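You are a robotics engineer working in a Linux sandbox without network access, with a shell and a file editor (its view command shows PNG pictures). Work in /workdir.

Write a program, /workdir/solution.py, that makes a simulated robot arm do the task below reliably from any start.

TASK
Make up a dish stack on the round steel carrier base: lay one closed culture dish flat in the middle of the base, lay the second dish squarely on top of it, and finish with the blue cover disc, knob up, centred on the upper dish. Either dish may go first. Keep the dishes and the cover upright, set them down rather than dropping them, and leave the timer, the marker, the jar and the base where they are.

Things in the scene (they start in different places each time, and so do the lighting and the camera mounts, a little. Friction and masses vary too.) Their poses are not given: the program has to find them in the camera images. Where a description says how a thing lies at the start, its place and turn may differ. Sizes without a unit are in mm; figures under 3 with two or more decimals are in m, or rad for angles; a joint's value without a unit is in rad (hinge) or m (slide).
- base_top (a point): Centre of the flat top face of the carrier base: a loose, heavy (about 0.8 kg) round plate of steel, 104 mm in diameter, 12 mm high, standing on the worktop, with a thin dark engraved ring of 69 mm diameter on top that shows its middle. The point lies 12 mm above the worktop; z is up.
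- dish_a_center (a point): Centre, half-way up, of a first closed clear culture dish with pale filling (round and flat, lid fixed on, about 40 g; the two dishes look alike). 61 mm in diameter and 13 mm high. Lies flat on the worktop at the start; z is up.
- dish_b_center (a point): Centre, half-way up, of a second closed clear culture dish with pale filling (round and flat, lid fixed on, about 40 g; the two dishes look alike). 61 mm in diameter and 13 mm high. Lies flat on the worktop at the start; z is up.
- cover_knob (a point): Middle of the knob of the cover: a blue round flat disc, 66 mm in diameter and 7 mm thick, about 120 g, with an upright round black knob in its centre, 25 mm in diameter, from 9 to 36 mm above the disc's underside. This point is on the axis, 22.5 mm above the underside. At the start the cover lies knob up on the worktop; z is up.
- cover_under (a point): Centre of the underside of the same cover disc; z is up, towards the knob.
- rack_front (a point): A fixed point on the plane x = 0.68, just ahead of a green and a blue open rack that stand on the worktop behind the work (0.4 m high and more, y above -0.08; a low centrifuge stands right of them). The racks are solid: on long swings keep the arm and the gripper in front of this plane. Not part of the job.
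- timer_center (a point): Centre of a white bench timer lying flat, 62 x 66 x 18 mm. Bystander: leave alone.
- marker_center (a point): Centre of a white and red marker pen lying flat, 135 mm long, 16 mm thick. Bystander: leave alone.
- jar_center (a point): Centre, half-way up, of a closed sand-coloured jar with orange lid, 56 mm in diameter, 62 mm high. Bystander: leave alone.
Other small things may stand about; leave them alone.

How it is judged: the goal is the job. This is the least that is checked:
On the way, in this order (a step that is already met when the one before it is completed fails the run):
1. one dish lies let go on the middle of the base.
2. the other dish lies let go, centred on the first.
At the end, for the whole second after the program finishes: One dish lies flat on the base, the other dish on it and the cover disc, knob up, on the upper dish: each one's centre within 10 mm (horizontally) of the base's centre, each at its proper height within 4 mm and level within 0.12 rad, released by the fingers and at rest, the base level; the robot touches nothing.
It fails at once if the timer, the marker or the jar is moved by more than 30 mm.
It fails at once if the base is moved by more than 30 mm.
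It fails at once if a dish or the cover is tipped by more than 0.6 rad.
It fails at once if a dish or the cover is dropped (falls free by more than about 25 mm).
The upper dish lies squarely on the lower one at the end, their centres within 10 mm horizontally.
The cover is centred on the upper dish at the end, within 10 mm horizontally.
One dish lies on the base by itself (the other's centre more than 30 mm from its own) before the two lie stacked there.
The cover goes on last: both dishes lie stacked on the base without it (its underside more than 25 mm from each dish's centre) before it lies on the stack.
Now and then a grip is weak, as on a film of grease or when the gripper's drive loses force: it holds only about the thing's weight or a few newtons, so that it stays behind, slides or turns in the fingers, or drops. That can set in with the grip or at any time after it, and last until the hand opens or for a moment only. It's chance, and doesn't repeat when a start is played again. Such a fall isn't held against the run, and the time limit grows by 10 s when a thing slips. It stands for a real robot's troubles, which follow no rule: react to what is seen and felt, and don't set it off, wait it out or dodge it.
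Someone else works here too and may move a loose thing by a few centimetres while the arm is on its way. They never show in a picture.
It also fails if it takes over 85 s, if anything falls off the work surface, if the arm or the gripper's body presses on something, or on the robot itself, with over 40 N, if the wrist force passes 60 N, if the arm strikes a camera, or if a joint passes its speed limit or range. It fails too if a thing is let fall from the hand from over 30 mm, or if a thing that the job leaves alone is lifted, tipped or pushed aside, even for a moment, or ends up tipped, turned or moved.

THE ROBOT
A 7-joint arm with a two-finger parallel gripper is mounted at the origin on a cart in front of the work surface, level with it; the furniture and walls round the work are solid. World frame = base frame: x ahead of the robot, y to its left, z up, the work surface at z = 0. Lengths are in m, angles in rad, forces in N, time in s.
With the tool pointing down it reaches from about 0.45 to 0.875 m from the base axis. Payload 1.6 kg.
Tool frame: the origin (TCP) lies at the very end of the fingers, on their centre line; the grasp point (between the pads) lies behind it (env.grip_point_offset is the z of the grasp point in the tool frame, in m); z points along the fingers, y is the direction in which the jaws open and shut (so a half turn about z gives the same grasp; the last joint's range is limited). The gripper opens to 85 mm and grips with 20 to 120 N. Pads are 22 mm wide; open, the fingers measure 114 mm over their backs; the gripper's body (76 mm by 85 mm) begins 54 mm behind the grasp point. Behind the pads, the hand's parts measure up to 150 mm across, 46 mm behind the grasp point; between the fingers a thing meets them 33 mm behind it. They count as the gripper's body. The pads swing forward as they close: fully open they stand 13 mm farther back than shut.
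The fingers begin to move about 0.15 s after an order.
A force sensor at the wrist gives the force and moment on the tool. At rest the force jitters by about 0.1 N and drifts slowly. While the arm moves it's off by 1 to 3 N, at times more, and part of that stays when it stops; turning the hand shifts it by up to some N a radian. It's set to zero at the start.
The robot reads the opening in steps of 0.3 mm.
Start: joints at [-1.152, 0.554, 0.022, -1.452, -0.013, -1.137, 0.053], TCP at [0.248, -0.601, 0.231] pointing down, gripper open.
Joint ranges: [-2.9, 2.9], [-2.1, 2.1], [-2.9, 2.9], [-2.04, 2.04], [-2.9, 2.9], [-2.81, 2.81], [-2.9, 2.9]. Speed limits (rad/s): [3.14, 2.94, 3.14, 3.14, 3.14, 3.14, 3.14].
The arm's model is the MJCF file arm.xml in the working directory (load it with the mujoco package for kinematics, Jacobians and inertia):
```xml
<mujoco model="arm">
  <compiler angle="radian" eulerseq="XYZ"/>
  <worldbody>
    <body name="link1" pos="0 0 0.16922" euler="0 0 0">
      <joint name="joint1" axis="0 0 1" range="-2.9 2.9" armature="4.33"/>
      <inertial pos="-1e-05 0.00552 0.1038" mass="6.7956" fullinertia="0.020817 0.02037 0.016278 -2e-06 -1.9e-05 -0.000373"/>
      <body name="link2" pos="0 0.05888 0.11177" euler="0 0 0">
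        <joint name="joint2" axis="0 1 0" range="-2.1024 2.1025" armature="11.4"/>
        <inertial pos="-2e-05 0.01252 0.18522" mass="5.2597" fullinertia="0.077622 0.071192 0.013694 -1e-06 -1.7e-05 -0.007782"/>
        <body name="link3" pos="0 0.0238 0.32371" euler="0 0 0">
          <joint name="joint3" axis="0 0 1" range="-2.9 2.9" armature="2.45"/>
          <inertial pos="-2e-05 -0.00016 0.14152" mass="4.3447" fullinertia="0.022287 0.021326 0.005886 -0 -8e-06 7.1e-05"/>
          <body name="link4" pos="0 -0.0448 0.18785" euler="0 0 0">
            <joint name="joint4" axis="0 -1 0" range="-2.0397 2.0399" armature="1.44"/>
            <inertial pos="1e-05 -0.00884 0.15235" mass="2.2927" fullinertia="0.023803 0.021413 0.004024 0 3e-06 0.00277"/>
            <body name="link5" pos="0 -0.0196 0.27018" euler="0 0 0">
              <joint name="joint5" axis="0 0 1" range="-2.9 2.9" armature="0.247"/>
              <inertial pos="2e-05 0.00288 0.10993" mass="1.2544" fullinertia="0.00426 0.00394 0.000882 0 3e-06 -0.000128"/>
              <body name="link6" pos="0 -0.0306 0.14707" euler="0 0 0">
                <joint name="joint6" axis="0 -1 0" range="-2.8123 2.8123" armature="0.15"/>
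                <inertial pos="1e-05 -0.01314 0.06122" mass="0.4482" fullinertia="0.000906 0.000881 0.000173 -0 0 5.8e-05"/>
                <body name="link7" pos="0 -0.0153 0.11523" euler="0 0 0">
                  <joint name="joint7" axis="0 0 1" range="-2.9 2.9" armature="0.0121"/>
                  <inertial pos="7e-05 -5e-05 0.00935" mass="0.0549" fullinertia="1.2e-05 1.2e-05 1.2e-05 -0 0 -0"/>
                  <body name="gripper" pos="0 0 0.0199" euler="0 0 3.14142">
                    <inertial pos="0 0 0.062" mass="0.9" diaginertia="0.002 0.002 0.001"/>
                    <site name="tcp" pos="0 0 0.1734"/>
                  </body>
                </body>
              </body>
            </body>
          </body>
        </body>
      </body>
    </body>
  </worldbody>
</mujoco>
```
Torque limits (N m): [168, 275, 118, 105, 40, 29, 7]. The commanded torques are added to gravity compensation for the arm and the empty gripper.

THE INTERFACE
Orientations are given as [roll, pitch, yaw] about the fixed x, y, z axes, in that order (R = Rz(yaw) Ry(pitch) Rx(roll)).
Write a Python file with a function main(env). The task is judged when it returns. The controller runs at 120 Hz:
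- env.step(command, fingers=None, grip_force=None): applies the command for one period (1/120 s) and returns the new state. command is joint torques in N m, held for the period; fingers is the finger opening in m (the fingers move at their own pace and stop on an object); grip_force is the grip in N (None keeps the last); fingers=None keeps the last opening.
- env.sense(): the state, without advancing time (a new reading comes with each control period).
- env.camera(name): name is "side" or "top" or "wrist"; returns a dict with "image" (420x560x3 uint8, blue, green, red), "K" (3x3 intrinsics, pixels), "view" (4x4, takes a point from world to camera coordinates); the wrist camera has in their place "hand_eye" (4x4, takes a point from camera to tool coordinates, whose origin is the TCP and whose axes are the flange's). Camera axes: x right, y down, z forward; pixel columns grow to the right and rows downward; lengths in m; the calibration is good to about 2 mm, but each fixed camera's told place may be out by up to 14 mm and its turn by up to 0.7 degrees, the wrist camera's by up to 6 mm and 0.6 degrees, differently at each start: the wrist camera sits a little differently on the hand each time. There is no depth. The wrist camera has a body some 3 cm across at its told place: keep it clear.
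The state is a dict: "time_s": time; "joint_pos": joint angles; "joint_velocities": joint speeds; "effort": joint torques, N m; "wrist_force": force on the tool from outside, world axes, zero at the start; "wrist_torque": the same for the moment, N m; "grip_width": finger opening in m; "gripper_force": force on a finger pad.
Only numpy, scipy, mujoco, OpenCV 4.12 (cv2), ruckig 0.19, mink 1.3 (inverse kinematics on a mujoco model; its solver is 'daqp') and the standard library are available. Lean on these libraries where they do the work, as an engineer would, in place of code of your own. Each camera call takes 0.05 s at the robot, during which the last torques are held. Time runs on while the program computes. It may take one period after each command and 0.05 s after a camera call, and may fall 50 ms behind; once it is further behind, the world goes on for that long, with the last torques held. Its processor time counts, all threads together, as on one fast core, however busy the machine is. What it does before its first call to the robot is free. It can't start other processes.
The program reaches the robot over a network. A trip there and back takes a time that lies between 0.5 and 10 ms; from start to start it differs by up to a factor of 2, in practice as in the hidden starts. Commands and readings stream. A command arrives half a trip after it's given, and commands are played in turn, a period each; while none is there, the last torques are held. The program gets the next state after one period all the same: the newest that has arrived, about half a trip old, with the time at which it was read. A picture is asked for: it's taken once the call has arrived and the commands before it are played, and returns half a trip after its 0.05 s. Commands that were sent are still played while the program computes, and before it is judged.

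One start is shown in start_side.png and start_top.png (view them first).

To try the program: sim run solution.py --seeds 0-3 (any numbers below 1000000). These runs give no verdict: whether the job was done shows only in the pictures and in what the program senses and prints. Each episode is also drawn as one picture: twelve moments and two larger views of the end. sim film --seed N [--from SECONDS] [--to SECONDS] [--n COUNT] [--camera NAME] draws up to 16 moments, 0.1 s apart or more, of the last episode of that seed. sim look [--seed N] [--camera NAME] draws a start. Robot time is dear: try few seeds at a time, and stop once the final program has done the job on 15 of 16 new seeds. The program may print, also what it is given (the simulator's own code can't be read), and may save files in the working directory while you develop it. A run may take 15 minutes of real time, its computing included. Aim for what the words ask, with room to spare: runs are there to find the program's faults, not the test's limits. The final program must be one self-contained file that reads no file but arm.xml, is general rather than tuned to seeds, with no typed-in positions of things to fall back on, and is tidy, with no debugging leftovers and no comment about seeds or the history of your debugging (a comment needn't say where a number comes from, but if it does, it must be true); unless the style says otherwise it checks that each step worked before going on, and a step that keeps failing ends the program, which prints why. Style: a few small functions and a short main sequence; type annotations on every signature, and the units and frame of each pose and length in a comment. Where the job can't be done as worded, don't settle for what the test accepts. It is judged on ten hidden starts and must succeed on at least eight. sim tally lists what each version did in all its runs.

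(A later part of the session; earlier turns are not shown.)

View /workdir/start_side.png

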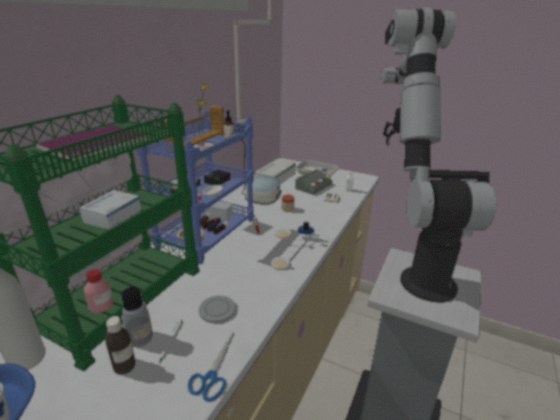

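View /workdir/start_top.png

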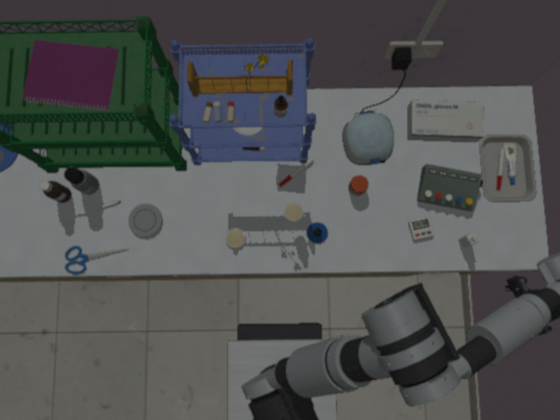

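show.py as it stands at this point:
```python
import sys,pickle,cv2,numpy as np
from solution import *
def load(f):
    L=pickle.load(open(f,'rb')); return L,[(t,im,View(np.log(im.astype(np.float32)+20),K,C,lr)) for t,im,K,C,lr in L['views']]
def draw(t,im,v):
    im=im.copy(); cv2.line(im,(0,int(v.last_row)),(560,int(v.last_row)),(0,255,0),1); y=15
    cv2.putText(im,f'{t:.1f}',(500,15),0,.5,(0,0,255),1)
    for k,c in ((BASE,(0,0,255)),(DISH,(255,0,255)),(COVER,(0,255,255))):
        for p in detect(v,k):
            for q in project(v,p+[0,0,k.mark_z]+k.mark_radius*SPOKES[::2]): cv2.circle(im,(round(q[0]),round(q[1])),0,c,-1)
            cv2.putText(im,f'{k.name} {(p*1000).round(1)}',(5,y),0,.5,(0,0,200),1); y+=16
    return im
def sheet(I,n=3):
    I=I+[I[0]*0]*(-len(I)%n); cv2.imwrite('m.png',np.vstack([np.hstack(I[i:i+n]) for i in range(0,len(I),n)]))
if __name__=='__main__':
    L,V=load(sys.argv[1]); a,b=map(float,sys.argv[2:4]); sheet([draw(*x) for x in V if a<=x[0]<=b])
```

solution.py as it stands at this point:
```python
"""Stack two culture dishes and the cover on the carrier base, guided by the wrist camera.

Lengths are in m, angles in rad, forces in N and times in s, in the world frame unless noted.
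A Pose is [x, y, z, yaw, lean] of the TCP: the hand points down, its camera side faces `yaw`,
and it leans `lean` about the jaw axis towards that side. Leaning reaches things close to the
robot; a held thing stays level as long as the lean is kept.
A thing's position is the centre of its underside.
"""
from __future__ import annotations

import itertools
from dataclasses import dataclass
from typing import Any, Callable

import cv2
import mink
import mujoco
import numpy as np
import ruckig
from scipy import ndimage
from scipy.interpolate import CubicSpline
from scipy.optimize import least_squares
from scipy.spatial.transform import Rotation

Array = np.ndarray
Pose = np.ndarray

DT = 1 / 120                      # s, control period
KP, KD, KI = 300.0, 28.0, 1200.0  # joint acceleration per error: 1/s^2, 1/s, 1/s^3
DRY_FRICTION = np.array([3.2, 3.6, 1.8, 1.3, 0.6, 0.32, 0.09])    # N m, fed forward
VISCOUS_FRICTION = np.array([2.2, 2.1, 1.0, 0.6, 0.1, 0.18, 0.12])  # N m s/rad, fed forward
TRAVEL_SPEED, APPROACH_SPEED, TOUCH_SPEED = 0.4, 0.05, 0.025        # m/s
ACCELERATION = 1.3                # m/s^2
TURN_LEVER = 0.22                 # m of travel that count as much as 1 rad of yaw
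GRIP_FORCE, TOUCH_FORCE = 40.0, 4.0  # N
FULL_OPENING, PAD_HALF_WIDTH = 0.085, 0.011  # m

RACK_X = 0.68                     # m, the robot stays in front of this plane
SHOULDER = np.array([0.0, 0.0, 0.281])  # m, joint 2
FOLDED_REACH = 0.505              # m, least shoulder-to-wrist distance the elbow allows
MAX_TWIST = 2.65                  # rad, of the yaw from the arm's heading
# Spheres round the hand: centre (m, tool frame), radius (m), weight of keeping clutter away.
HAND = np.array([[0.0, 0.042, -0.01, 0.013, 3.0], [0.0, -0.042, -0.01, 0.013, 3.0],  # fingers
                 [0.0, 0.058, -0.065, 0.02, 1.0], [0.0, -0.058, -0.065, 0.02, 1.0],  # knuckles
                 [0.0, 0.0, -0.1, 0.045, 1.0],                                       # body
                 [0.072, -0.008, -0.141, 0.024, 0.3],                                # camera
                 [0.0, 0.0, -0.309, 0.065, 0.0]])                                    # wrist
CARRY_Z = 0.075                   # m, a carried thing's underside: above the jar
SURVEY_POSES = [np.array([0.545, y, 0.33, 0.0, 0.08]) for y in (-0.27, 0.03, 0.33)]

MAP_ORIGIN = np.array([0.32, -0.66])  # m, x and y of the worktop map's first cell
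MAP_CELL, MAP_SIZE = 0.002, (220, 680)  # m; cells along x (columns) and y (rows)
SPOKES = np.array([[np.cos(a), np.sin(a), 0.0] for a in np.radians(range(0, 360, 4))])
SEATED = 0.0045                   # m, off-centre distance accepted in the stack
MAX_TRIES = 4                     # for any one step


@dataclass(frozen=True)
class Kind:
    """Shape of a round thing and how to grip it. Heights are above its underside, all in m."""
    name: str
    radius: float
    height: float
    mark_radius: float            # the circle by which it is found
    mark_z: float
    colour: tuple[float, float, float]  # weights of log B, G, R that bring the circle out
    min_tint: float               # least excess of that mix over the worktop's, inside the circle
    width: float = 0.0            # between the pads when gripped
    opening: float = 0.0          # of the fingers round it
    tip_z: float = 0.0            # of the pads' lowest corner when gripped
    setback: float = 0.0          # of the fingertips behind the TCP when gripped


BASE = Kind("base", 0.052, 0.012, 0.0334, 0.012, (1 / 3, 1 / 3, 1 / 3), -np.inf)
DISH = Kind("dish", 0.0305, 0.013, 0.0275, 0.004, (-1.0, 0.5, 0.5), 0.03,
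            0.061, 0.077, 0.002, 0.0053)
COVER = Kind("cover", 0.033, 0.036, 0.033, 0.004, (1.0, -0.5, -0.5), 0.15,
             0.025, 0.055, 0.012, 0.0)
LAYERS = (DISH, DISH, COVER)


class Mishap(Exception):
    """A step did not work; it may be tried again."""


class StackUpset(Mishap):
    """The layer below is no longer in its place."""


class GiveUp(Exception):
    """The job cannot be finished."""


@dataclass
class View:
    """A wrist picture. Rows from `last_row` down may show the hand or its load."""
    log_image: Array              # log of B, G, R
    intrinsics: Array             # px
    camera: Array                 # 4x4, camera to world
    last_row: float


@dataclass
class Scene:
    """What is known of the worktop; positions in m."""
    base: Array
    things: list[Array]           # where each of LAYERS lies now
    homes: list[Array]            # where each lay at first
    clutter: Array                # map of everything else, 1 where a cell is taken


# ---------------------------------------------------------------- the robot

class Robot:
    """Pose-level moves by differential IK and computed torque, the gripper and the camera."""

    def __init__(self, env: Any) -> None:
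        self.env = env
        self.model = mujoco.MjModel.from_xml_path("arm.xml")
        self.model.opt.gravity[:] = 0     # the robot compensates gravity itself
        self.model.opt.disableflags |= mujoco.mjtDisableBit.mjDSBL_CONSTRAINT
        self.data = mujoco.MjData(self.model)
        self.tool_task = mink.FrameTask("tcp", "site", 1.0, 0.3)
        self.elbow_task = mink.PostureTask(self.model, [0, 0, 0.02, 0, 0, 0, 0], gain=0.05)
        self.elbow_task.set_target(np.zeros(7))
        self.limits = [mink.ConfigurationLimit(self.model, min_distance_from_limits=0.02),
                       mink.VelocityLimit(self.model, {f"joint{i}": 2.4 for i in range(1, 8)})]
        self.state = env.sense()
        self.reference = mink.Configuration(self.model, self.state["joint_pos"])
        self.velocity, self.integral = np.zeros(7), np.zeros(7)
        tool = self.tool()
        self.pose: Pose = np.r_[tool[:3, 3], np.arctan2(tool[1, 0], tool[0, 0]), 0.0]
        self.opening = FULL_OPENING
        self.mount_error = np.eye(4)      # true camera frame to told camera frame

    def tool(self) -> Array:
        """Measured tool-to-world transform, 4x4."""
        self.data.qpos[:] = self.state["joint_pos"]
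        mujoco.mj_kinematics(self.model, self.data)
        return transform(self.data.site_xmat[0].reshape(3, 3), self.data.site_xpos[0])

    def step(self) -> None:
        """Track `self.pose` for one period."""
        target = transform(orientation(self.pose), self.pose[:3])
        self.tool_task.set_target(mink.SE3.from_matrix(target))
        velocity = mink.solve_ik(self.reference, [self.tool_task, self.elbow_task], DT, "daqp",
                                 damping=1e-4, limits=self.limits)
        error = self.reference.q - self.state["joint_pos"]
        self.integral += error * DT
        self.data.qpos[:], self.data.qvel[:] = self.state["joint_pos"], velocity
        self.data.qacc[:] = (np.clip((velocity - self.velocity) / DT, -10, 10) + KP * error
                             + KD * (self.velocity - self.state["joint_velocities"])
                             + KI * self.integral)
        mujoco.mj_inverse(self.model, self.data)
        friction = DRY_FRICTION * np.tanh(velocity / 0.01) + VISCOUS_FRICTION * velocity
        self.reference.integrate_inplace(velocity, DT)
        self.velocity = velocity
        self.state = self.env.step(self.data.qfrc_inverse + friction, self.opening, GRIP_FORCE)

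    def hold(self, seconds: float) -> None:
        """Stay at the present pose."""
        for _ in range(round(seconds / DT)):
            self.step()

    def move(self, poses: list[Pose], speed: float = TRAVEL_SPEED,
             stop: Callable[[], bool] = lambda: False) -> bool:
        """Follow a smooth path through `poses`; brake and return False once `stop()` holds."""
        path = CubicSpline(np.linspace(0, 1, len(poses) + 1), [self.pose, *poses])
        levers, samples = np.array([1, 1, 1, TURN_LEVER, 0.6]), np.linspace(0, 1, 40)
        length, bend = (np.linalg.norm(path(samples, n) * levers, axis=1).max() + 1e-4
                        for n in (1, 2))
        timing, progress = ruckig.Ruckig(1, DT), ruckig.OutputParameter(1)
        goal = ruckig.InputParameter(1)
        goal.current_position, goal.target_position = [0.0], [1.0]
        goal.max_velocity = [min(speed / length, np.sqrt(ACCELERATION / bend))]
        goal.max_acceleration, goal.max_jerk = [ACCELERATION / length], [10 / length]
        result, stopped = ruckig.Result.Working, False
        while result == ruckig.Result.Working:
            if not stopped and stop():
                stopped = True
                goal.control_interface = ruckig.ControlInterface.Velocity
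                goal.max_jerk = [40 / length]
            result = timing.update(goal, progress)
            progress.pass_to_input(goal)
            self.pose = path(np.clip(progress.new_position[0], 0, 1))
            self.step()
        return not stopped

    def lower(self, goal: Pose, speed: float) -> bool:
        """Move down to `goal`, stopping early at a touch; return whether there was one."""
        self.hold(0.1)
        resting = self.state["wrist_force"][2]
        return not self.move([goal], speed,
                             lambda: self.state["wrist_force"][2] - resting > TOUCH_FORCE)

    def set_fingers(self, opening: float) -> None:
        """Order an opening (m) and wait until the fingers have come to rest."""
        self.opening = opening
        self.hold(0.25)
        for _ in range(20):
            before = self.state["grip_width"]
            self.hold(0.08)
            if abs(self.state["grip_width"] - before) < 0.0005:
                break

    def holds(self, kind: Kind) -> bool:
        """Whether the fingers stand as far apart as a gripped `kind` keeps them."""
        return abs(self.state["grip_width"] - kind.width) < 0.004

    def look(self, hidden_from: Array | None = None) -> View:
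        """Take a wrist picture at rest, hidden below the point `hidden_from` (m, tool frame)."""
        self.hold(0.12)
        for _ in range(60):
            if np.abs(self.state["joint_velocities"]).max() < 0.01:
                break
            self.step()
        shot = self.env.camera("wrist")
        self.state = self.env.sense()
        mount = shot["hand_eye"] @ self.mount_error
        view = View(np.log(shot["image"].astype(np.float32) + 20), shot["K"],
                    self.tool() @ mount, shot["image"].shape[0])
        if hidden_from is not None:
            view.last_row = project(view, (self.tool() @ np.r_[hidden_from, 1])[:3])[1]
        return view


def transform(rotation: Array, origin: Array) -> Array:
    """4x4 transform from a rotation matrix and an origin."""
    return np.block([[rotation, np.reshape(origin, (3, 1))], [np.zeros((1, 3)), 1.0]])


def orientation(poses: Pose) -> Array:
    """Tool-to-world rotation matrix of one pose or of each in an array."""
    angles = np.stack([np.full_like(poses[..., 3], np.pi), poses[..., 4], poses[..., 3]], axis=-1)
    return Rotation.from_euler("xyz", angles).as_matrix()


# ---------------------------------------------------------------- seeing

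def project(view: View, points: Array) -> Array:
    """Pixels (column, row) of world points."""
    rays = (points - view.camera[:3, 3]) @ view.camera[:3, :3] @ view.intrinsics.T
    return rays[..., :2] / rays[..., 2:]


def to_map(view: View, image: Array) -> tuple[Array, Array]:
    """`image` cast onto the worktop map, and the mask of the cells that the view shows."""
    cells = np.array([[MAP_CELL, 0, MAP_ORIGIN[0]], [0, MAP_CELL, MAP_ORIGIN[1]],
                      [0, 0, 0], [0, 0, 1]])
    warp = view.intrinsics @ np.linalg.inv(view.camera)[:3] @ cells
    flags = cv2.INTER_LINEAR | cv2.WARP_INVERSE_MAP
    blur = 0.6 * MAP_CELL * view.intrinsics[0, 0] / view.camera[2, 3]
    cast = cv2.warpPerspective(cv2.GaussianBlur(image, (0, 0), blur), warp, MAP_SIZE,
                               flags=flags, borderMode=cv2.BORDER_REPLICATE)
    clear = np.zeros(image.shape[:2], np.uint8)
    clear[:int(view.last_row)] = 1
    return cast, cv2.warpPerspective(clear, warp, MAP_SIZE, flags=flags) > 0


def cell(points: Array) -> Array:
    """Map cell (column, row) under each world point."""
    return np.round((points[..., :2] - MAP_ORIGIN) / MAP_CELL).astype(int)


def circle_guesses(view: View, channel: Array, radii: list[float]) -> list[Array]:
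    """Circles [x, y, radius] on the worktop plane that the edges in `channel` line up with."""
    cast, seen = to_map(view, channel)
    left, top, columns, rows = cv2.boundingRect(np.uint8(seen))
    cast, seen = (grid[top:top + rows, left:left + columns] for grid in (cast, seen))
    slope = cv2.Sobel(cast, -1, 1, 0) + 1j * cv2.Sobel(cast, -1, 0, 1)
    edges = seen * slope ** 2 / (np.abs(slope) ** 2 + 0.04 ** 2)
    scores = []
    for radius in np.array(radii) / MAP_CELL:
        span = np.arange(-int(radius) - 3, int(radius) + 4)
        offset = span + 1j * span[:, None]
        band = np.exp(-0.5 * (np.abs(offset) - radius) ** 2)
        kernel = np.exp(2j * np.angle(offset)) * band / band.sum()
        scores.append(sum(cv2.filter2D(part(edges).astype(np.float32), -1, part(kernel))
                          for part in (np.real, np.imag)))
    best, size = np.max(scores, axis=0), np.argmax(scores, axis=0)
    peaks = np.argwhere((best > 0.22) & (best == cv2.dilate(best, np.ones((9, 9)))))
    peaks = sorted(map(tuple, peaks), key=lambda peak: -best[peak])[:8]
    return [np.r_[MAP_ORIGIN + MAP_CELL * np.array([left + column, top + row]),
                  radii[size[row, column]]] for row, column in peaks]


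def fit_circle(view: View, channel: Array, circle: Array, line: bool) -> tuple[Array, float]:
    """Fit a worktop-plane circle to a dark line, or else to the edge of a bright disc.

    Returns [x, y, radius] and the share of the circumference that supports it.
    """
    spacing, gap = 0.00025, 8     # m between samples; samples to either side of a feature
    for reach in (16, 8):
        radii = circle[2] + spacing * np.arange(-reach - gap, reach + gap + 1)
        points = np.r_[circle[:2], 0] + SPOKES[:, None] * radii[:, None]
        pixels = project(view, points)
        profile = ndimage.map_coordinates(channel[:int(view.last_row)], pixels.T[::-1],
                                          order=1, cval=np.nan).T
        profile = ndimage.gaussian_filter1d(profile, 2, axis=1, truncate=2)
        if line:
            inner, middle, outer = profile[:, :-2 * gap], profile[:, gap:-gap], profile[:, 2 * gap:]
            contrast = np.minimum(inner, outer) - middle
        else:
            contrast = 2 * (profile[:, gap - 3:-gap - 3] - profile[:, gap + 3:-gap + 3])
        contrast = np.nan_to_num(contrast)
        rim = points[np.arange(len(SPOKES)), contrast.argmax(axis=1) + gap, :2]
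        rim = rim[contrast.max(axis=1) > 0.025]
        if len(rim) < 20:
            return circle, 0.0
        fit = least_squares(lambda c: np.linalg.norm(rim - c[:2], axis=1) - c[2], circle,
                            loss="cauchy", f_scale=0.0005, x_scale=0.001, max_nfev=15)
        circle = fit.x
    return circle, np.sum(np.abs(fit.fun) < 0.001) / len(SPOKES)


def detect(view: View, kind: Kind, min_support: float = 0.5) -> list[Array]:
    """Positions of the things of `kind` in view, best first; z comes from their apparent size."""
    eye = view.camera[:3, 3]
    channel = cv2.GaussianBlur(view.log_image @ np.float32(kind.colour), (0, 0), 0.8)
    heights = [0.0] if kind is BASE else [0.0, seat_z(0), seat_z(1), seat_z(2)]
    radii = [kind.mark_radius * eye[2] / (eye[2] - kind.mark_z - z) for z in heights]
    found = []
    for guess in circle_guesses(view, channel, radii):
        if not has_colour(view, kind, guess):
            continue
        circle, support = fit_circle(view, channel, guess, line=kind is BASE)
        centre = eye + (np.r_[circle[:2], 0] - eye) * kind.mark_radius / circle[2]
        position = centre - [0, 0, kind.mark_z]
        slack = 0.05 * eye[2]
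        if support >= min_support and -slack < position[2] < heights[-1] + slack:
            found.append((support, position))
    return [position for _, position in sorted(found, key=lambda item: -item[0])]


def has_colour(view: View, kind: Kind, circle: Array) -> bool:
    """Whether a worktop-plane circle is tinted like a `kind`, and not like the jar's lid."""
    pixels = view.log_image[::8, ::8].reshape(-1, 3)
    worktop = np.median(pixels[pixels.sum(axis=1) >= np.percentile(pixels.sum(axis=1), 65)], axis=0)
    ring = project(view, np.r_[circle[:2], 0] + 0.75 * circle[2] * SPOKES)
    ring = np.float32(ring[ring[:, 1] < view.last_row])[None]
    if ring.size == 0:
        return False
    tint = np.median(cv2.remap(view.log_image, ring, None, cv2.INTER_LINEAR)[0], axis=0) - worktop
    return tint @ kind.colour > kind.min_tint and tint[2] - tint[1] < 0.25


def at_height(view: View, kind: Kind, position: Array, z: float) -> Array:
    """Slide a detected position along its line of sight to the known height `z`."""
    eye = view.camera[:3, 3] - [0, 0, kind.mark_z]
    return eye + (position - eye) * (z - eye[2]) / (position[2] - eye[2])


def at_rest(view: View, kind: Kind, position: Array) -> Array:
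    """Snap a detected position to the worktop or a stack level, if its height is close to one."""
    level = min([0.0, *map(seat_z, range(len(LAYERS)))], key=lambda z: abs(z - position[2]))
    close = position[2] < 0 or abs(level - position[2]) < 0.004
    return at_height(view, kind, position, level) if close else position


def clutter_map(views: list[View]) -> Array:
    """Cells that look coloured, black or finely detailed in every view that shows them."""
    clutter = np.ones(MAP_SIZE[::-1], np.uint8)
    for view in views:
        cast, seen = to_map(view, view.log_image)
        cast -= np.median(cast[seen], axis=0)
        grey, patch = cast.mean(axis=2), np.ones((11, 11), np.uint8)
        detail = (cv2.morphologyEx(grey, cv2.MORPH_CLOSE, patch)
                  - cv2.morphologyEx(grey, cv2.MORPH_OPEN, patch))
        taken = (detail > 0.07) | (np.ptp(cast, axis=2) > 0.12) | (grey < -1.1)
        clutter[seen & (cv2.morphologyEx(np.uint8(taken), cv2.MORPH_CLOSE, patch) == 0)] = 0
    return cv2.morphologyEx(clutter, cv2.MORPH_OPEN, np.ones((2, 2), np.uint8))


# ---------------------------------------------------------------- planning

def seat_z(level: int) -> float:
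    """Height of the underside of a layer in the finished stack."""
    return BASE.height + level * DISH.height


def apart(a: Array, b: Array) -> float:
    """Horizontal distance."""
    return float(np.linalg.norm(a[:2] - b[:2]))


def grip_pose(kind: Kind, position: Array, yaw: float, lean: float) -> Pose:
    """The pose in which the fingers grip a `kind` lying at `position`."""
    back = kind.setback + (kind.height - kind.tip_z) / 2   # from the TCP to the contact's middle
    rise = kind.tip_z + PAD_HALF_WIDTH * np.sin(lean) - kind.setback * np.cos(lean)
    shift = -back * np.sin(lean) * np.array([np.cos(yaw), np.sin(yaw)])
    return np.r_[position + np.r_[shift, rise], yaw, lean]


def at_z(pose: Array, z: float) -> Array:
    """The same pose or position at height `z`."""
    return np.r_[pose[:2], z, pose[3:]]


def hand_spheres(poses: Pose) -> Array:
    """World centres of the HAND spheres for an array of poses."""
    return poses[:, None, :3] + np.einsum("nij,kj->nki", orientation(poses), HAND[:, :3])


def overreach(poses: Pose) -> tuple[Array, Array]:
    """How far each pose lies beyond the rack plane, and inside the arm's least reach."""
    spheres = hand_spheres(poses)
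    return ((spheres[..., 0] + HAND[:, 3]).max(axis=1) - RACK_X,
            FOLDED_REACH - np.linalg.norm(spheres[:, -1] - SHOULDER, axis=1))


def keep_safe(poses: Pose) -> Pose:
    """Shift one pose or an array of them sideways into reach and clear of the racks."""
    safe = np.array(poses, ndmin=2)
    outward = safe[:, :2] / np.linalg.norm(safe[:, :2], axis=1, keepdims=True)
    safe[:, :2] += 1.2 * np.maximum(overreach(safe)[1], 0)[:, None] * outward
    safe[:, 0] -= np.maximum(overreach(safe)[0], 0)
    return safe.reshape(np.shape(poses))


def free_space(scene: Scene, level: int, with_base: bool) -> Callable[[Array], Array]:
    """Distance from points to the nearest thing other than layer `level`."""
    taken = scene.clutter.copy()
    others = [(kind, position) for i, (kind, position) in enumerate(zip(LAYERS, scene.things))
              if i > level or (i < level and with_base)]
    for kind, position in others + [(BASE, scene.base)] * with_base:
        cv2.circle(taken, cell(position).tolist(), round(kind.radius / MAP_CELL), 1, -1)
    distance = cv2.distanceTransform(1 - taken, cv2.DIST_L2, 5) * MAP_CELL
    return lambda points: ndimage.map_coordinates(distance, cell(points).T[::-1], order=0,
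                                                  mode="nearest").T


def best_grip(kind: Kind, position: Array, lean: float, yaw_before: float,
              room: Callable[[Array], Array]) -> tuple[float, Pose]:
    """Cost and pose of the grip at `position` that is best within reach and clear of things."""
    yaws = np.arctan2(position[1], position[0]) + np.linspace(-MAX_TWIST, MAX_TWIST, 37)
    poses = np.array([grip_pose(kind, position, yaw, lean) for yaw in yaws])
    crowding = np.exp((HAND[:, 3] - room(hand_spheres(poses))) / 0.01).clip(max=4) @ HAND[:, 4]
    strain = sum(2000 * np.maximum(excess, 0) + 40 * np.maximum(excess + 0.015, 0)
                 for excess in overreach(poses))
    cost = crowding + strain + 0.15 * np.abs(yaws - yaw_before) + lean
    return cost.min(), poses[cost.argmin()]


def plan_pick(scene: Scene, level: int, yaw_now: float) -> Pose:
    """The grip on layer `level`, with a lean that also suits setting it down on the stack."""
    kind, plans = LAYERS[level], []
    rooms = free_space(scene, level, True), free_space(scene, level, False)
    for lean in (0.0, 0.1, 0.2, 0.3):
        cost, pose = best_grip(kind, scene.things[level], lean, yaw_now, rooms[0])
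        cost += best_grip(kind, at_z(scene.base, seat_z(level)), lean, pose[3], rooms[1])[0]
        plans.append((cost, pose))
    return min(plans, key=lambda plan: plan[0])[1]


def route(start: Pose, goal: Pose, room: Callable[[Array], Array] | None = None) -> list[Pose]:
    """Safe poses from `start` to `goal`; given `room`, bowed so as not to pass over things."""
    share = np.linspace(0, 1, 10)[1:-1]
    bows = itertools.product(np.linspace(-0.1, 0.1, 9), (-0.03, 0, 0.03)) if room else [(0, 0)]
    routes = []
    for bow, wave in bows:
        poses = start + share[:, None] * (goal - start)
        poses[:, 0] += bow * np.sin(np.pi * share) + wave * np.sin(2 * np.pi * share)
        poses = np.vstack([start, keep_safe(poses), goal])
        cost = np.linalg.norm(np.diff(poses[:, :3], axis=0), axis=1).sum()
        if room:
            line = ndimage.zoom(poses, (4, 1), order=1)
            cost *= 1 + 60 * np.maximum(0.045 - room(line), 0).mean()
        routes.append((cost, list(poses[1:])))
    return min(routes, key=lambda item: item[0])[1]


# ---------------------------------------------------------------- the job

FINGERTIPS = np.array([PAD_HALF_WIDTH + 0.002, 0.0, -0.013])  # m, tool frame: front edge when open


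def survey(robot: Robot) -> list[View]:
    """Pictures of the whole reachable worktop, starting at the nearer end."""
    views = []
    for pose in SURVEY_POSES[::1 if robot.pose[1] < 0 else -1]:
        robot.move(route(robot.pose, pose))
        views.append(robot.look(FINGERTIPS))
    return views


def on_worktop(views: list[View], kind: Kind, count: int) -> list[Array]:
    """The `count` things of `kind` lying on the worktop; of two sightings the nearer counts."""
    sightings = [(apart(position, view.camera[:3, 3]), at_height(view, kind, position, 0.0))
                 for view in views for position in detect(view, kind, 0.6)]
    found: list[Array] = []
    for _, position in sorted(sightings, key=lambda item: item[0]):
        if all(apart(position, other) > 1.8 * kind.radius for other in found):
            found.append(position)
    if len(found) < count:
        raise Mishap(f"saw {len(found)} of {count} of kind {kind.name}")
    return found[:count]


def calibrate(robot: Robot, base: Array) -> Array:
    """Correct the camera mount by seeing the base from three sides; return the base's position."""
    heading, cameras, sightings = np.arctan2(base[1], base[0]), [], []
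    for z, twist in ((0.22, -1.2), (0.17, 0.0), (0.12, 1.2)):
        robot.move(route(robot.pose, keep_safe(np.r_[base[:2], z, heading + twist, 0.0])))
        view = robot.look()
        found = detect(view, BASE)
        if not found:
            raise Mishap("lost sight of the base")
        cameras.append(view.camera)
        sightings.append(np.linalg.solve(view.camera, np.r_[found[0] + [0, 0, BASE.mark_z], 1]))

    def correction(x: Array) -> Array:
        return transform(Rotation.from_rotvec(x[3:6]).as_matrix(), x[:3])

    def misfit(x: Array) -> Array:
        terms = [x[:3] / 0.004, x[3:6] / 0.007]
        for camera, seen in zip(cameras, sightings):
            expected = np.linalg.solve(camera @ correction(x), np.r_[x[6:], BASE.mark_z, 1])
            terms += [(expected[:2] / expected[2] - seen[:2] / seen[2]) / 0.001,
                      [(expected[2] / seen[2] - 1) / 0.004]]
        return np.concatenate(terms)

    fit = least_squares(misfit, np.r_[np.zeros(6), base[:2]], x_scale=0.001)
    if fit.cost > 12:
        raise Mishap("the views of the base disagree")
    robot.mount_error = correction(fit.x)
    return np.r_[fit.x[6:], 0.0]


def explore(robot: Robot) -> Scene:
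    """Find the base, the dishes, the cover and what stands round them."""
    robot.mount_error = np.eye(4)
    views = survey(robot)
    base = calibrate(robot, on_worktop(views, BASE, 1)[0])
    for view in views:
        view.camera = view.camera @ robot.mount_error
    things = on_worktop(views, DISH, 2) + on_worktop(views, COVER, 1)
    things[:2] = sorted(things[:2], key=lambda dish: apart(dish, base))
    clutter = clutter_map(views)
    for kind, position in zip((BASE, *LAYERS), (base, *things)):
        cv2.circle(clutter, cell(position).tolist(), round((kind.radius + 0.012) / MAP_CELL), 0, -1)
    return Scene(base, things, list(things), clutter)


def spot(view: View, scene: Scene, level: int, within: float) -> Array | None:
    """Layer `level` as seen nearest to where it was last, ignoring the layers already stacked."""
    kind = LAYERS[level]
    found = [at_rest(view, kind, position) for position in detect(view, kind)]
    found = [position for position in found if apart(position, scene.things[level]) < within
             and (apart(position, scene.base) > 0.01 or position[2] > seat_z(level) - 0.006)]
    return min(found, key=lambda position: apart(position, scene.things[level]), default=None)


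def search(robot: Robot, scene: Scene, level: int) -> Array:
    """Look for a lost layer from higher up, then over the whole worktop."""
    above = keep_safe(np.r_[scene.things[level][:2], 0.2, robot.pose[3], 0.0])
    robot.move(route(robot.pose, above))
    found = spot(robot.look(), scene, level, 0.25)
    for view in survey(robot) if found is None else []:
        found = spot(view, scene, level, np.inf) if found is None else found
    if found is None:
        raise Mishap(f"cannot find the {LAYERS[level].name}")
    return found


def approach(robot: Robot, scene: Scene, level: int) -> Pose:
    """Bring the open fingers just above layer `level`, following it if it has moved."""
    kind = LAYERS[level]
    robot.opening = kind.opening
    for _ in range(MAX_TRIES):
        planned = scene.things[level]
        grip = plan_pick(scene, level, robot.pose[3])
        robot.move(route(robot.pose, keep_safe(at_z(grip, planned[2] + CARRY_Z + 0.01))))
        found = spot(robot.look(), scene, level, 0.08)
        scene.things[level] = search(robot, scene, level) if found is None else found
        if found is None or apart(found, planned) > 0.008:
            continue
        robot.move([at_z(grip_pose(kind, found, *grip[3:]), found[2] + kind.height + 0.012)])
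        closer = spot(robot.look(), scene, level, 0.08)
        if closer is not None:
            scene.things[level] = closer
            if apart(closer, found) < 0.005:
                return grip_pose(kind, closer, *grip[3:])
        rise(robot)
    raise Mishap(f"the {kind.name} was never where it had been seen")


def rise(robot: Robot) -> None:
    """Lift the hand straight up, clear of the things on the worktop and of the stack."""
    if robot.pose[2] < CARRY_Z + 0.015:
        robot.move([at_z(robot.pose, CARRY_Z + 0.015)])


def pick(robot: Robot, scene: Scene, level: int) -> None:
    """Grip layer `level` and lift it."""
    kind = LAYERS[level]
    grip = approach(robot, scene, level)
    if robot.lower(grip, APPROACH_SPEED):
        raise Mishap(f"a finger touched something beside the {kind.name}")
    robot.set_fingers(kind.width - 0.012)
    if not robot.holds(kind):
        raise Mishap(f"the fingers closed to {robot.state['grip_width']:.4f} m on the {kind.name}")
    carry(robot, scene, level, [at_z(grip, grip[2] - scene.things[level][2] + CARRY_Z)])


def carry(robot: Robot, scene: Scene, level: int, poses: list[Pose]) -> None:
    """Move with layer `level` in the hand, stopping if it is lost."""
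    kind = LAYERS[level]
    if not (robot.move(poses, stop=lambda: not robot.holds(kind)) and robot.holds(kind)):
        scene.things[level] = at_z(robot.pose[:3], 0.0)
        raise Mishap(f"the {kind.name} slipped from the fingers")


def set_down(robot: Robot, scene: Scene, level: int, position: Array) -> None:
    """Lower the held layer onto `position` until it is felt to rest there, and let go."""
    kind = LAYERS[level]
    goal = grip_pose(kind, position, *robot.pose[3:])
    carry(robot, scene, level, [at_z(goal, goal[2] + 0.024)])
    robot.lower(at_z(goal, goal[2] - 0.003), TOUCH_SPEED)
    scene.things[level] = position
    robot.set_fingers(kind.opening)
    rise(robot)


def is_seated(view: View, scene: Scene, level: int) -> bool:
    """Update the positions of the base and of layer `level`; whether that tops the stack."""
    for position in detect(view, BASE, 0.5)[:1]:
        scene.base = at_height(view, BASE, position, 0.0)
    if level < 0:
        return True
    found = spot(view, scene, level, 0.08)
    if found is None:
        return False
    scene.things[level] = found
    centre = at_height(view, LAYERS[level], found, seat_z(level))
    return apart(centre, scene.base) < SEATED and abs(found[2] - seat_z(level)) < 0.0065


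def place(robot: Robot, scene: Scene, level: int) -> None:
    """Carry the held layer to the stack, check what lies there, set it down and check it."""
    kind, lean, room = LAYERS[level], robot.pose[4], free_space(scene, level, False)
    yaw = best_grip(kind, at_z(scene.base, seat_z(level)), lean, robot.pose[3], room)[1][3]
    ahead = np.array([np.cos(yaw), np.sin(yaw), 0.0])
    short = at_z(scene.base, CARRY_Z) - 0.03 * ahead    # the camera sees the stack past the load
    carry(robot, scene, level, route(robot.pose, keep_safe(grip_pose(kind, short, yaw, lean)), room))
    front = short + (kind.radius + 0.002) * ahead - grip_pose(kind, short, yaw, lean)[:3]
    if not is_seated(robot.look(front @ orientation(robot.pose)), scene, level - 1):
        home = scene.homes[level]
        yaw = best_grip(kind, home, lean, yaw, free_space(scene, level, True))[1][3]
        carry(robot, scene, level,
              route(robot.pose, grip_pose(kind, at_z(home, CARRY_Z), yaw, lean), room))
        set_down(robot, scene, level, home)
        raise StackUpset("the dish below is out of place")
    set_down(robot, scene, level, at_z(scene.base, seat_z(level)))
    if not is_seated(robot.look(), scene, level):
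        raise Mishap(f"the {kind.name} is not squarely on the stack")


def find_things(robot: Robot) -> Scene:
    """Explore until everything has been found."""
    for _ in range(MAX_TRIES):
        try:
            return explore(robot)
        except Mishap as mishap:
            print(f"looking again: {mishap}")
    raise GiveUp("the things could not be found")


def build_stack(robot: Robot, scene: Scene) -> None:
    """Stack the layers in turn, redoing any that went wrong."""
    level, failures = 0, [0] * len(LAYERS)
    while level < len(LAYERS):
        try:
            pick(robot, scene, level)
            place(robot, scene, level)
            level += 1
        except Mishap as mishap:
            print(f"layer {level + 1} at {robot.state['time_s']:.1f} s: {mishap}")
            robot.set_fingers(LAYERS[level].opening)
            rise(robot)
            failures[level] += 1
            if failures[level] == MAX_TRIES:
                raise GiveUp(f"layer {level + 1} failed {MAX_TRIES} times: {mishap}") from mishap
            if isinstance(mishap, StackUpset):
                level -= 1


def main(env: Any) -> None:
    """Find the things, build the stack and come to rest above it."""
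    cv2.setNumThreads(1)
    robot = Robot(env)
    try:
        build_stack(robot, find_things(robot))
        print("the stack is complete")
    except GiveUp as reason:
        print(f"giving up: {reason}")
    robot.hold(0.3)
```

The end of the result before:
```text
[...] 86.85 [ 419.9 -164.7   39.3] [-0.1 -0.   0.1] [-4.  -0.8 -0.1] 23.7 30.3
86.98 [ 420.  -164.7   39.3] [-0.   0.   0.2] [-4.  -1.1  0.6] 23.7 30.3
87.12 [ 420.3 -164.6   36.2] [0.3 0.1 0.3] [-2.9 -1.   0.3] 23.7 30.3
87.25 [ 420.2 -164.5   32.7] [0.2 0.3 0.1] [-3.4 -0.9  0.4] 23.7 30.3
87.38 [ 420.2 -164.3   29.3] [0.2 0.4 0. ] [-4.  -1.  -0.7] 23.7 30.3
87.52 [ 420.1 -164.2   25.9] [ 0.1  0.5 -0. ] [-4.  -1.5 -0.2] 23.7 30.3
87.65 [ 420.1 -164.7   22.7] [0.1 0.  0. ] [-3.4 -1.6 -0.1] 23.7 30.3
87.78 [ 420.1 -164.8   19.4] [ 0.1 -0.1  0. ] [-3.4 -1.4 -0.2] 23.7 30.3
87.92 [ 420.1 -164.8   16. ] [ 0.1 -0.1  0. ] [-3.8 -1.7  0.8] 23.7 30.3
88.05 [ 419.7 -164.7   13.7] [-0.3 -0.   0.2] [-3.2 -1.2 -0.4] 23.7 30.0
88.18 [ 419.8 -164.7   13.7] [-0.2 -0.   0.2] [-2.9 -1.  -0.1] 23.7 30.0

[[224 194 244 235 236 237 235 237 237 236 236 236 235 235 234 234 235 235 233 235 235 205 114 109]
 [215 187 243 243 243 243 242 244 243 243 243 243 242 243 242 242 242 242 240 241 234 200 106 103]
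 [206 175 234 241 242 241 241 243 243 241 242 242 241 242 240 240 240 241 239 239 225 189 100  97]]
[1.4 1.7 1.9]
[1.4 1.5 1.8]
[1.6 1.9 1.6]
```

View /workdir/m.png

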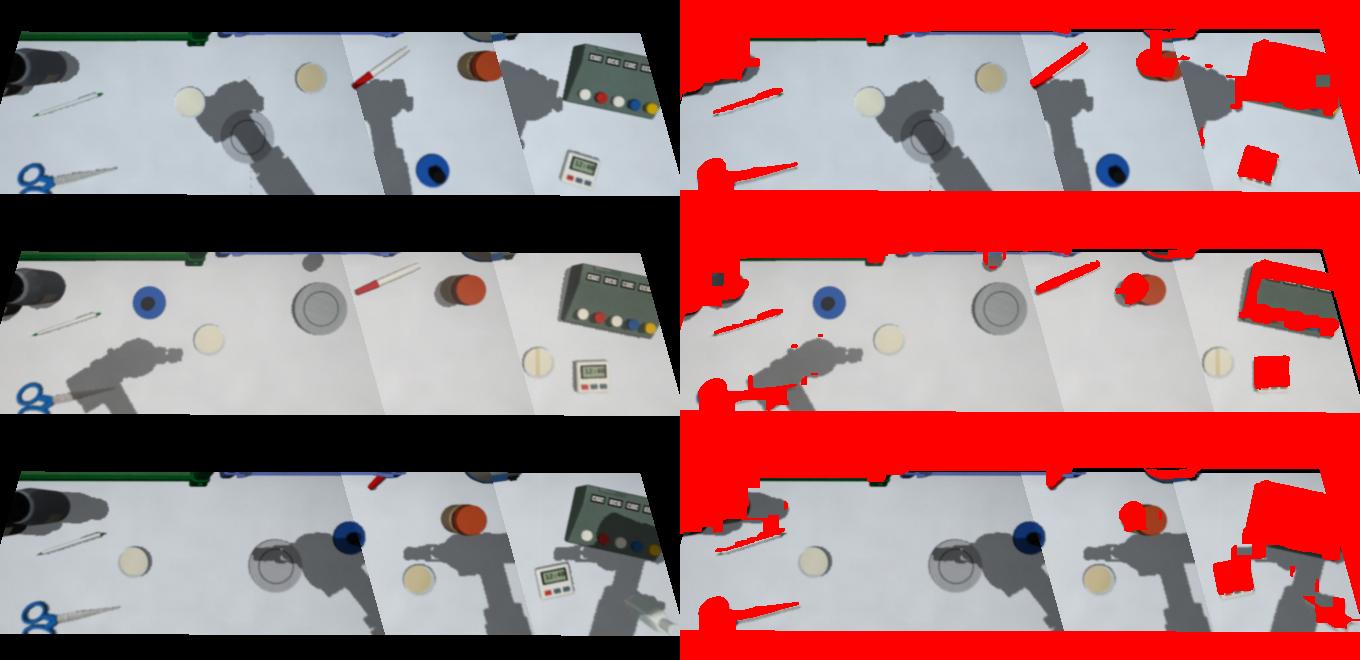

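```bash
cd /workdir; python - <<'E'
s=open('solution.py').read()
def rep(a,b):
    global s
    assert s.count(a)==1,(s.count(a),a); s=s.replace(a,b)
def block(a,b,t):
    global s
    i=s.index(a); j=s.index(b,i); s=s[:i]+t+s[j:]
rep("(-1.0, 0.5, 0.5), 0.03,\n            0.061, 0.077, 0.002, 0.0053)","(-1.0, 0.5, 0.5), 0.015,\n            0.059, 0.077, 0.0027, 0.0048)")
rep("0.025, 0.055, 0.012, 0.0)","0.024, 0.055, 0.012, 0.0)")
rep("# between the pads when gripped","# finger opening read when it is gripped")
rep("SEATED = 0.0045 ","SEATED = 0.0055 ")
block("def circle_guesses","def has_colour",'''def circle_guesses(view: View, kind: Kind, channel: Array, radii: list[float]) -> list[Array]:
    """Worktop-plane circles [x, y, radius] that edges in `channel` line up with, best first."""
    cast, seen = to_map(view, channel)
    left, top, columns, rows = cv2.boundingRect(np.uint8(seen))
    cast, seen = (grid[top:top + rows, left:left + columns] for grid in (cast, seen))
    slope = cv2.Sobel(cast, -1, 1, 0) + 1j * cv2.Sobel(cast, -1, 0, 1)
    edges = seen * slope ** 2 / (np.abs(slope) ** 2 + 0.04 ** 2)   # squared: either sign counts
    rings = [1.0, BASE.radius / BASE.mark_radius] if kind is BASE else [1.0]
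    scores = []
    for radius in np.array(radii) / MAP_CELL:
        half = int(radius * rings[-1]) + 3
        offset = np.arange(-half, half + 1) + 1j * np.arange(-half, half + 1)[:, None]
        band = sum(np.exp(-0.5 * (np.abs(offset) - radius * ring) ** 2) for ring in rings)
        kernel = np.exp(2j * np.angle(offset)) * band / band.sum()
        scores.append(sum(cv2.filter2D(part(edges).astype(np.float32), -1, part(kernel))
                          for part in (np.real, np.imag)))
    best, size = np.max(scores, axis=0), np.argmax(scores, axis=0)
    peaks = np.argwhere((best > kind.min_match) & (best == cv2.dilate(best, np.ones((9, 9)))))
    peaks = sorted(map(tuple, peaks), key=lambda peak: -best[peak])[:10]
    return [np.r_[MAP_ORIGIN + MAP_CELL * np.array([left + column, top + row]),
                  radii[size[row, column]]] for row, column in peaks]


def fit_circle(view: View, channel: Array, circle: Array, line: bool) -> tuple[Array, float]:
    """Fit a worktop-plane circle to a dark line, or else to the edge of a bright disc.

    Returns [x, y, radius] and the share of the circumference that supports it.
    """
    for reach in (0.004, 0.002):
        radii = circle[2] + np.arange(-reach, reach, 0.00025)

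        def points(outward: float) -> Array:
            return np.r_[circle[:2], 0] + SPOKES[:, None] * (radii[:, None] + outward)

        def shade(outward: float) -> Array:
            values = ndimage.map_coordinates(channel[:int(view.last_row)],
                                             project(view, points(outward)).T[::-1],
                                             order=1, cval=np.nan)
            return ndimage.gaussian_filter1d(values.T, 2, axis=1)

        if line:
            contrast = (np.minimum(shade(-0.002), shade(0.002)) - shade(0.0)) / 2
        else:
            contrast = (shade(-0.00075) - shade(0.00075)) * (shade(-0.004) - shade(0.004) > 0.01)
        contrast = np.nan_to_num(contrast)
        rim = points(0.0)[np.arange(len(SPOKES)), contrast.argmax(axis=1), :2]
        rim = rim[contrast.max(axis=1) > 0.01]
        if len(rim) < 20:
            return circle, 0.0
        fit = least_squares(lambda c: np.linalg.norm(rim - c[:2], axis=1) - c[2], circle,
                            loss="cauchy", f_scale=0.0005, x_scale=0.001, max_nfev=15)
        circle = fit.x
    return circle, np.sum(np.abs(fit.fun) < 0.001) / len(SPOKES)


def detect(view: View, kind: Kind, min_support: float = 0.45) -> list[Array]:
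    """Positions of the things of `kind` in view, best first; z comes from their apparent size."""
    eye = view.camera[:3, 3]
    channel = cv2.GaussianBlur(view.log_image @ np.float32(kind.colour), (0, 0), 0.8)
    heights = [0.0] if kind is BASE else [0.0, seat_z(0), seat_z(1), seat_z(2)]
    radii = [kind.mark_radius * eye[2] / (eye[2] - kind.mark_z - z) for z in heights]
    found = []
    for guess in circle_guesses(view, kind, channel, radii):
        if not has_colour(view, kind, guess):
            continue
        circle, support = fit_circle(view, channel, guess, line=kind is BASE)
        centre = eye + (np.r_[circle[:2], 0] - eye) * kind.mark_radius / circle[2]
        position, slack = centre - [0, 0, kind.mark_z], 0.05 * eye[2]
        if support >= min_support and -slack < position[2] < heights[-1] + slack:
            found.append(position)
    return found


''')
rep("    min_tint: float ","    min_match: float              # least share of the circle's edge seen for a first guess\n    min_tint: float ")
rep("1 / 3), -np.inf)","1 / 3), 0.38, -np.inf)")
rep("0.5), 0.015,","0.5), 0.15, 0.015,")
rep("-0.5), 0.15,","-0.5), 0.25, 0.15,")
block("def at_rest","def clutter_map","")
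block("def spot","def search",'''def spot(view: View, scene: Scene, level: int, within: float) -> Array | None:
    """Layer `level` as seen nearest to where it was last, at the height of what it lies on."""
    kind, found = LAYERS[level], []
    support_radius = LAYERS[level - 1].radius if level else BASE.radius
    for position in detect(view, kind):
        stacked = at_height(view, kind, position, seat_z(level))
        if apart(stacked, scene.base) < support_radius - 0.005:
            if position[2] > seat_z(level) - DISH.height / 2 or level != 1:  # not the lower dish
                found.append(stacked)
        else:
            found.append(position if position[2] > 0.006 else at_height(view, kind, position, 0.0))
    found = [position for position in found if apart(position, scene.things[level]) < within]
    return min(found, key=lambda position: apart(position, scene.things[level]), default=None)


''')
block("def is_seated","def find_things",'''def is_seated(view: View, scene: Scene, level: int) -> bool:
    """Whether layer `level` (-1: the bare base) is seen in its place; updates `scene`."""
    bases = [at_height(view, BASE, position, 0.0) for position in detect(view, BASE)]
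    scene.base = bases[0] if bases else scene.base
    if level < 0:
        return bool(bases)
    for position in detect(view, LAYERS[level]):
        position = at_height(view, LAYERS[level], position, seat_z(level))
        if apart(position, scene.base) < SEATED:
            scene.things[level] = position
            return True
    return False


def carry_towards(robot: Robot, scene: Scene, level: int, target: Array,
                  short: float, z: float) -> None:
    """Carry the held layer to height `z`, `short` of `target` so that the camera sees past it."""
    kind, lean, room = LAYERS[level], robot.pose[4], free_space(scene, level, False)
    yaw = best_grip(kind, target, lean, robot.pose[3], room)[1][3]
    position = at_z(target, z) - short * np.array([np.cos(yaw), np.sin(yaw), 0.0])
    carry(robot, scene, level,
          route(robot.pose, keep_safe(grip_pose(kind, position, yaw, lean)), room))


def stack_is_ready(robot: Robot, scene: Scene, level: int) -> bool:
    """Bring the held layer to the stack and check the layer below, from farther off if in doubt."""
    kind, lean = LAYERS[level], robot.pose[4]
    pose = grip_pose(kind, np.zeros(3), 0.0, lean)
    load_front = (np.array([kind.radius + 0.002, 0.0, 0.0]) - pose[:3]) @ orientation(pose)
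    for short, z in ((0.03, CARRY_Z), (0.05, CARRY_Z + 0.04), (0.06, CARRY_Z + 0.08)):
        expected = at_z(scene.base, seat_z(level))
        carry_towards(robot, scene, level, expected, short, z)
        if is_seated(robot.look(load_front), scene, level - 1) and apart(scene.base, expected) < 0.01:
            return True
    return False


def place(robot: Robot, scene: Scene, level: int) -> None:
    """Set the held layer on the stack and check it; put it back if the stack is not ready."""
    if not stack_is_ready(robot, scene, level):
        carry_towards(robot, scene, level, scene.homes[level], 0.0, CARRY_Z)
        set_down(robot, scene, level, scene.homes[level])
        raise StackUpset("what it should lie on is out of place")
    centre = (scene.base + scene.things[level - 1]) / 2 if level else scene.base
    set_down(robot, scene, level, at_z(centre, seat_z(level)))
    if is_seated(robot.look(), scene, level):
        return
    robot.move([keep_safe(at_z(robot.pose, 2 * CARRY_Z))])
    if not is_seated(robot.look(), scene, level):
        raise Mishap(f"the {LAYERS[level].name} is not squarely on the stack")


''')
rep('''            if isinstance(mishap, StackUpset):
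                level -= 1
''','''            if isinstance(mishap, StackUpset) and level == 0:
                scene = find_things(robot)
            elif isinstance(mishap, StackUpset):
                level -= 1
''')
rep('"""The layer below is no longer in its place."""','"""The layer below, or the base, is no longer in its place."""')
open('solution.py','w').write(s)
E
cat > ev.py <<'E'
import sys
from show import *
np.set_printoptions(precision=1,suppress=True,linewidth=200)
for f in sys.argv[1:]:
    L,V=load(f); S=np.array(L['steps']); F=np.linalg.norm(S[:,9:12],axis=1)
    print(f,[(round(S[i,0],1),round(F[i])) for i in range(len(F)) if F[i]>12 and F[i]==F[max(0,i-60):i+60].max()])
    b=L['scene'][0]
    for t,im,v in V[6:]:
        o=[]
        for k in (BASE,DISH,COVER):
            o+=[f'{k.name[0]}{(p-b)*1e3}' for p in detect(v,k) if apart(p,b)<.06]
        if o and apart(v.camera[:3,3],b)<.13: print(f'{t:5.1f}','held' if v.last_row<420 else '    ',*o)
E
python ev.py data/r*.pkl
```

```text
data/r7980392445.pkl [(np.float64(13.5), 26), (np.float64(17.2), 32), (np.float64(22.6), 25), (np.float64(27.4), 31), (np.float64(32.4), 14), (np.float64(36.5), 30)]
 15.6 held b[-0.2 -0.  -0.1]
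 18.5      b[-0.   0.5  4.4] d[-0.5 -0.4 10.9]
 25.7 held b[-0.2  0.   3.4] d[-0.1  0.1 12.1]
 28.6      b[-0.7  0.1  2.9] d[ 0.6 -0.3 23.4]
 34.9 held b[-0.1  0.   8.4] d[-0.3  0.  25.2]
 37.7      c[ 0.7 -0.7 37.3]
data/r7983655593.pkl [(np.float64(13.6), 23), (np.float64(17.4), 38), (np.float64(23.6), 27), (np.float64(27.3), 36), (np.float64(31.6), 18), (np.float64(35.1), 34)]
 15.8 held b[-0.1 -0.2 -0. ]
 18.7      b[-0.3  0.2  3.2] d[-0.2 -0.1 11.1]
 25.7 held b[-0.5  0.7  2.6] d[-0.7  1.1 11.7]
 28.5      b[-0.1  0.4  1.3] d[-2.1  0.8 23.3]
 33.5 held b[-0.2  0.4  4.6] d[-1.3  0.9 24.7]
 36.3      b[-1.2  0.  -5.9] c[-1.8  0.7 36.5]
data/r8067370516.pkl [(np.float64(13.1), 23), (np.float64(16.5), 38), (np.float64(21.3), 23), (np.float64(24.8), 38), (np.float64(30.0), 17), (np.float64(35.5), 30), (np.float64(42.6), 29), (np.float64(45.6), 34), (np.float64(49.8), 29), (np.float64(53.5), 29), (np.float64(56.6), 33), (np.float64(61.7), 17), (np.float64(67.2), 29), (np.float64(74.4), 28), (np.float64(77.3), 38), (np.float64(82.4), 17), (np.float64(94.5), 26)]
 14.8 held b[ 0.2 -0.1  0.1]
 17.8      b[0.  0.4 3.2] d[ 0.7 -0.3 11.1]
 23.1 held b[ 0.1 -0.3  2.3] d[ 0.5 -0.1 11.8]
 26.0      b[ 0.1 -0.1  2.2] d[-0.5 -2.2 23.6]
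 32.4 held b[ 0.2 -0.6  1.4] d[ 6.9  1.3 36. ]
 38.8      b[ 0.2 -0.3  0.6] d[-2.7 -2.6 21.5]
 40.8      b[-0.8  0.3  0. ] d[-1.4  0.9 23. ]
 41.6      b[-1.1  0.1 -0.3] d[-1.3 -0.9 25.2]
 44.0 held b[-0.9 -0.4  0.4] d[-0.6  0.7 11.6]
 46.9      b[-0.7  0.1  0.4] d[-2.9  3.6 20.5]
 47.9      b[-0.8 -0.1  0.7] d[-2.2  1.4 22.8]
 48.8      b[-1.  -0.1 -0.1] d[-2.2 -0.1 24.8]
 51.8      b[-0.6 -0.5  1. ] d[-1.4 -2.1 25.2]
 52.5      b[-1.1 -0.1 -0.2] d[-1.8 -2.1 25.3]
 54.9 held b[-1.1 -0.2 -1.1] d[-0.3  0.4 11.5]
 57.8      b[-0.8  0.1  0.5] d[-2.4  2.  22.8]
 64.1 held b[-0.1 -0.8  0.3] d[ 6.6  0.2 34.4]
 70.4      b[ 0.1 -0.5  0.7] d[-4.5 -1.5 20.4]
 72.5      b[-0.7 -0.3  1.3] d[-1.6  1.6 22.8]
 73.3      b[-1.1 -0.7  2.1] d[-2.3  1.3 23.8]
 75.7 held b[-0.8 -0.4  3.5] d[-0.3  0.4 11.7]
 78.5      b[-0.9 -0.4  0.8] d[-2.1  2.  22.8]
 84.9 held b[-0.2 -0.8  0.7] d[ 6.5  0.3 34.4]
 91.3      b[ 0.2 -0.5  0.8] d[-3.9 -0.8 21.4]
 92.6      b[-0.5 -0.4 -0.2] d[-4.5  0.7 21.2]
 93.4      b[-0.3 -0.9  0.8] b[-15.3   3.2   2.3] d[-2.5 -0.2 24.5]
```

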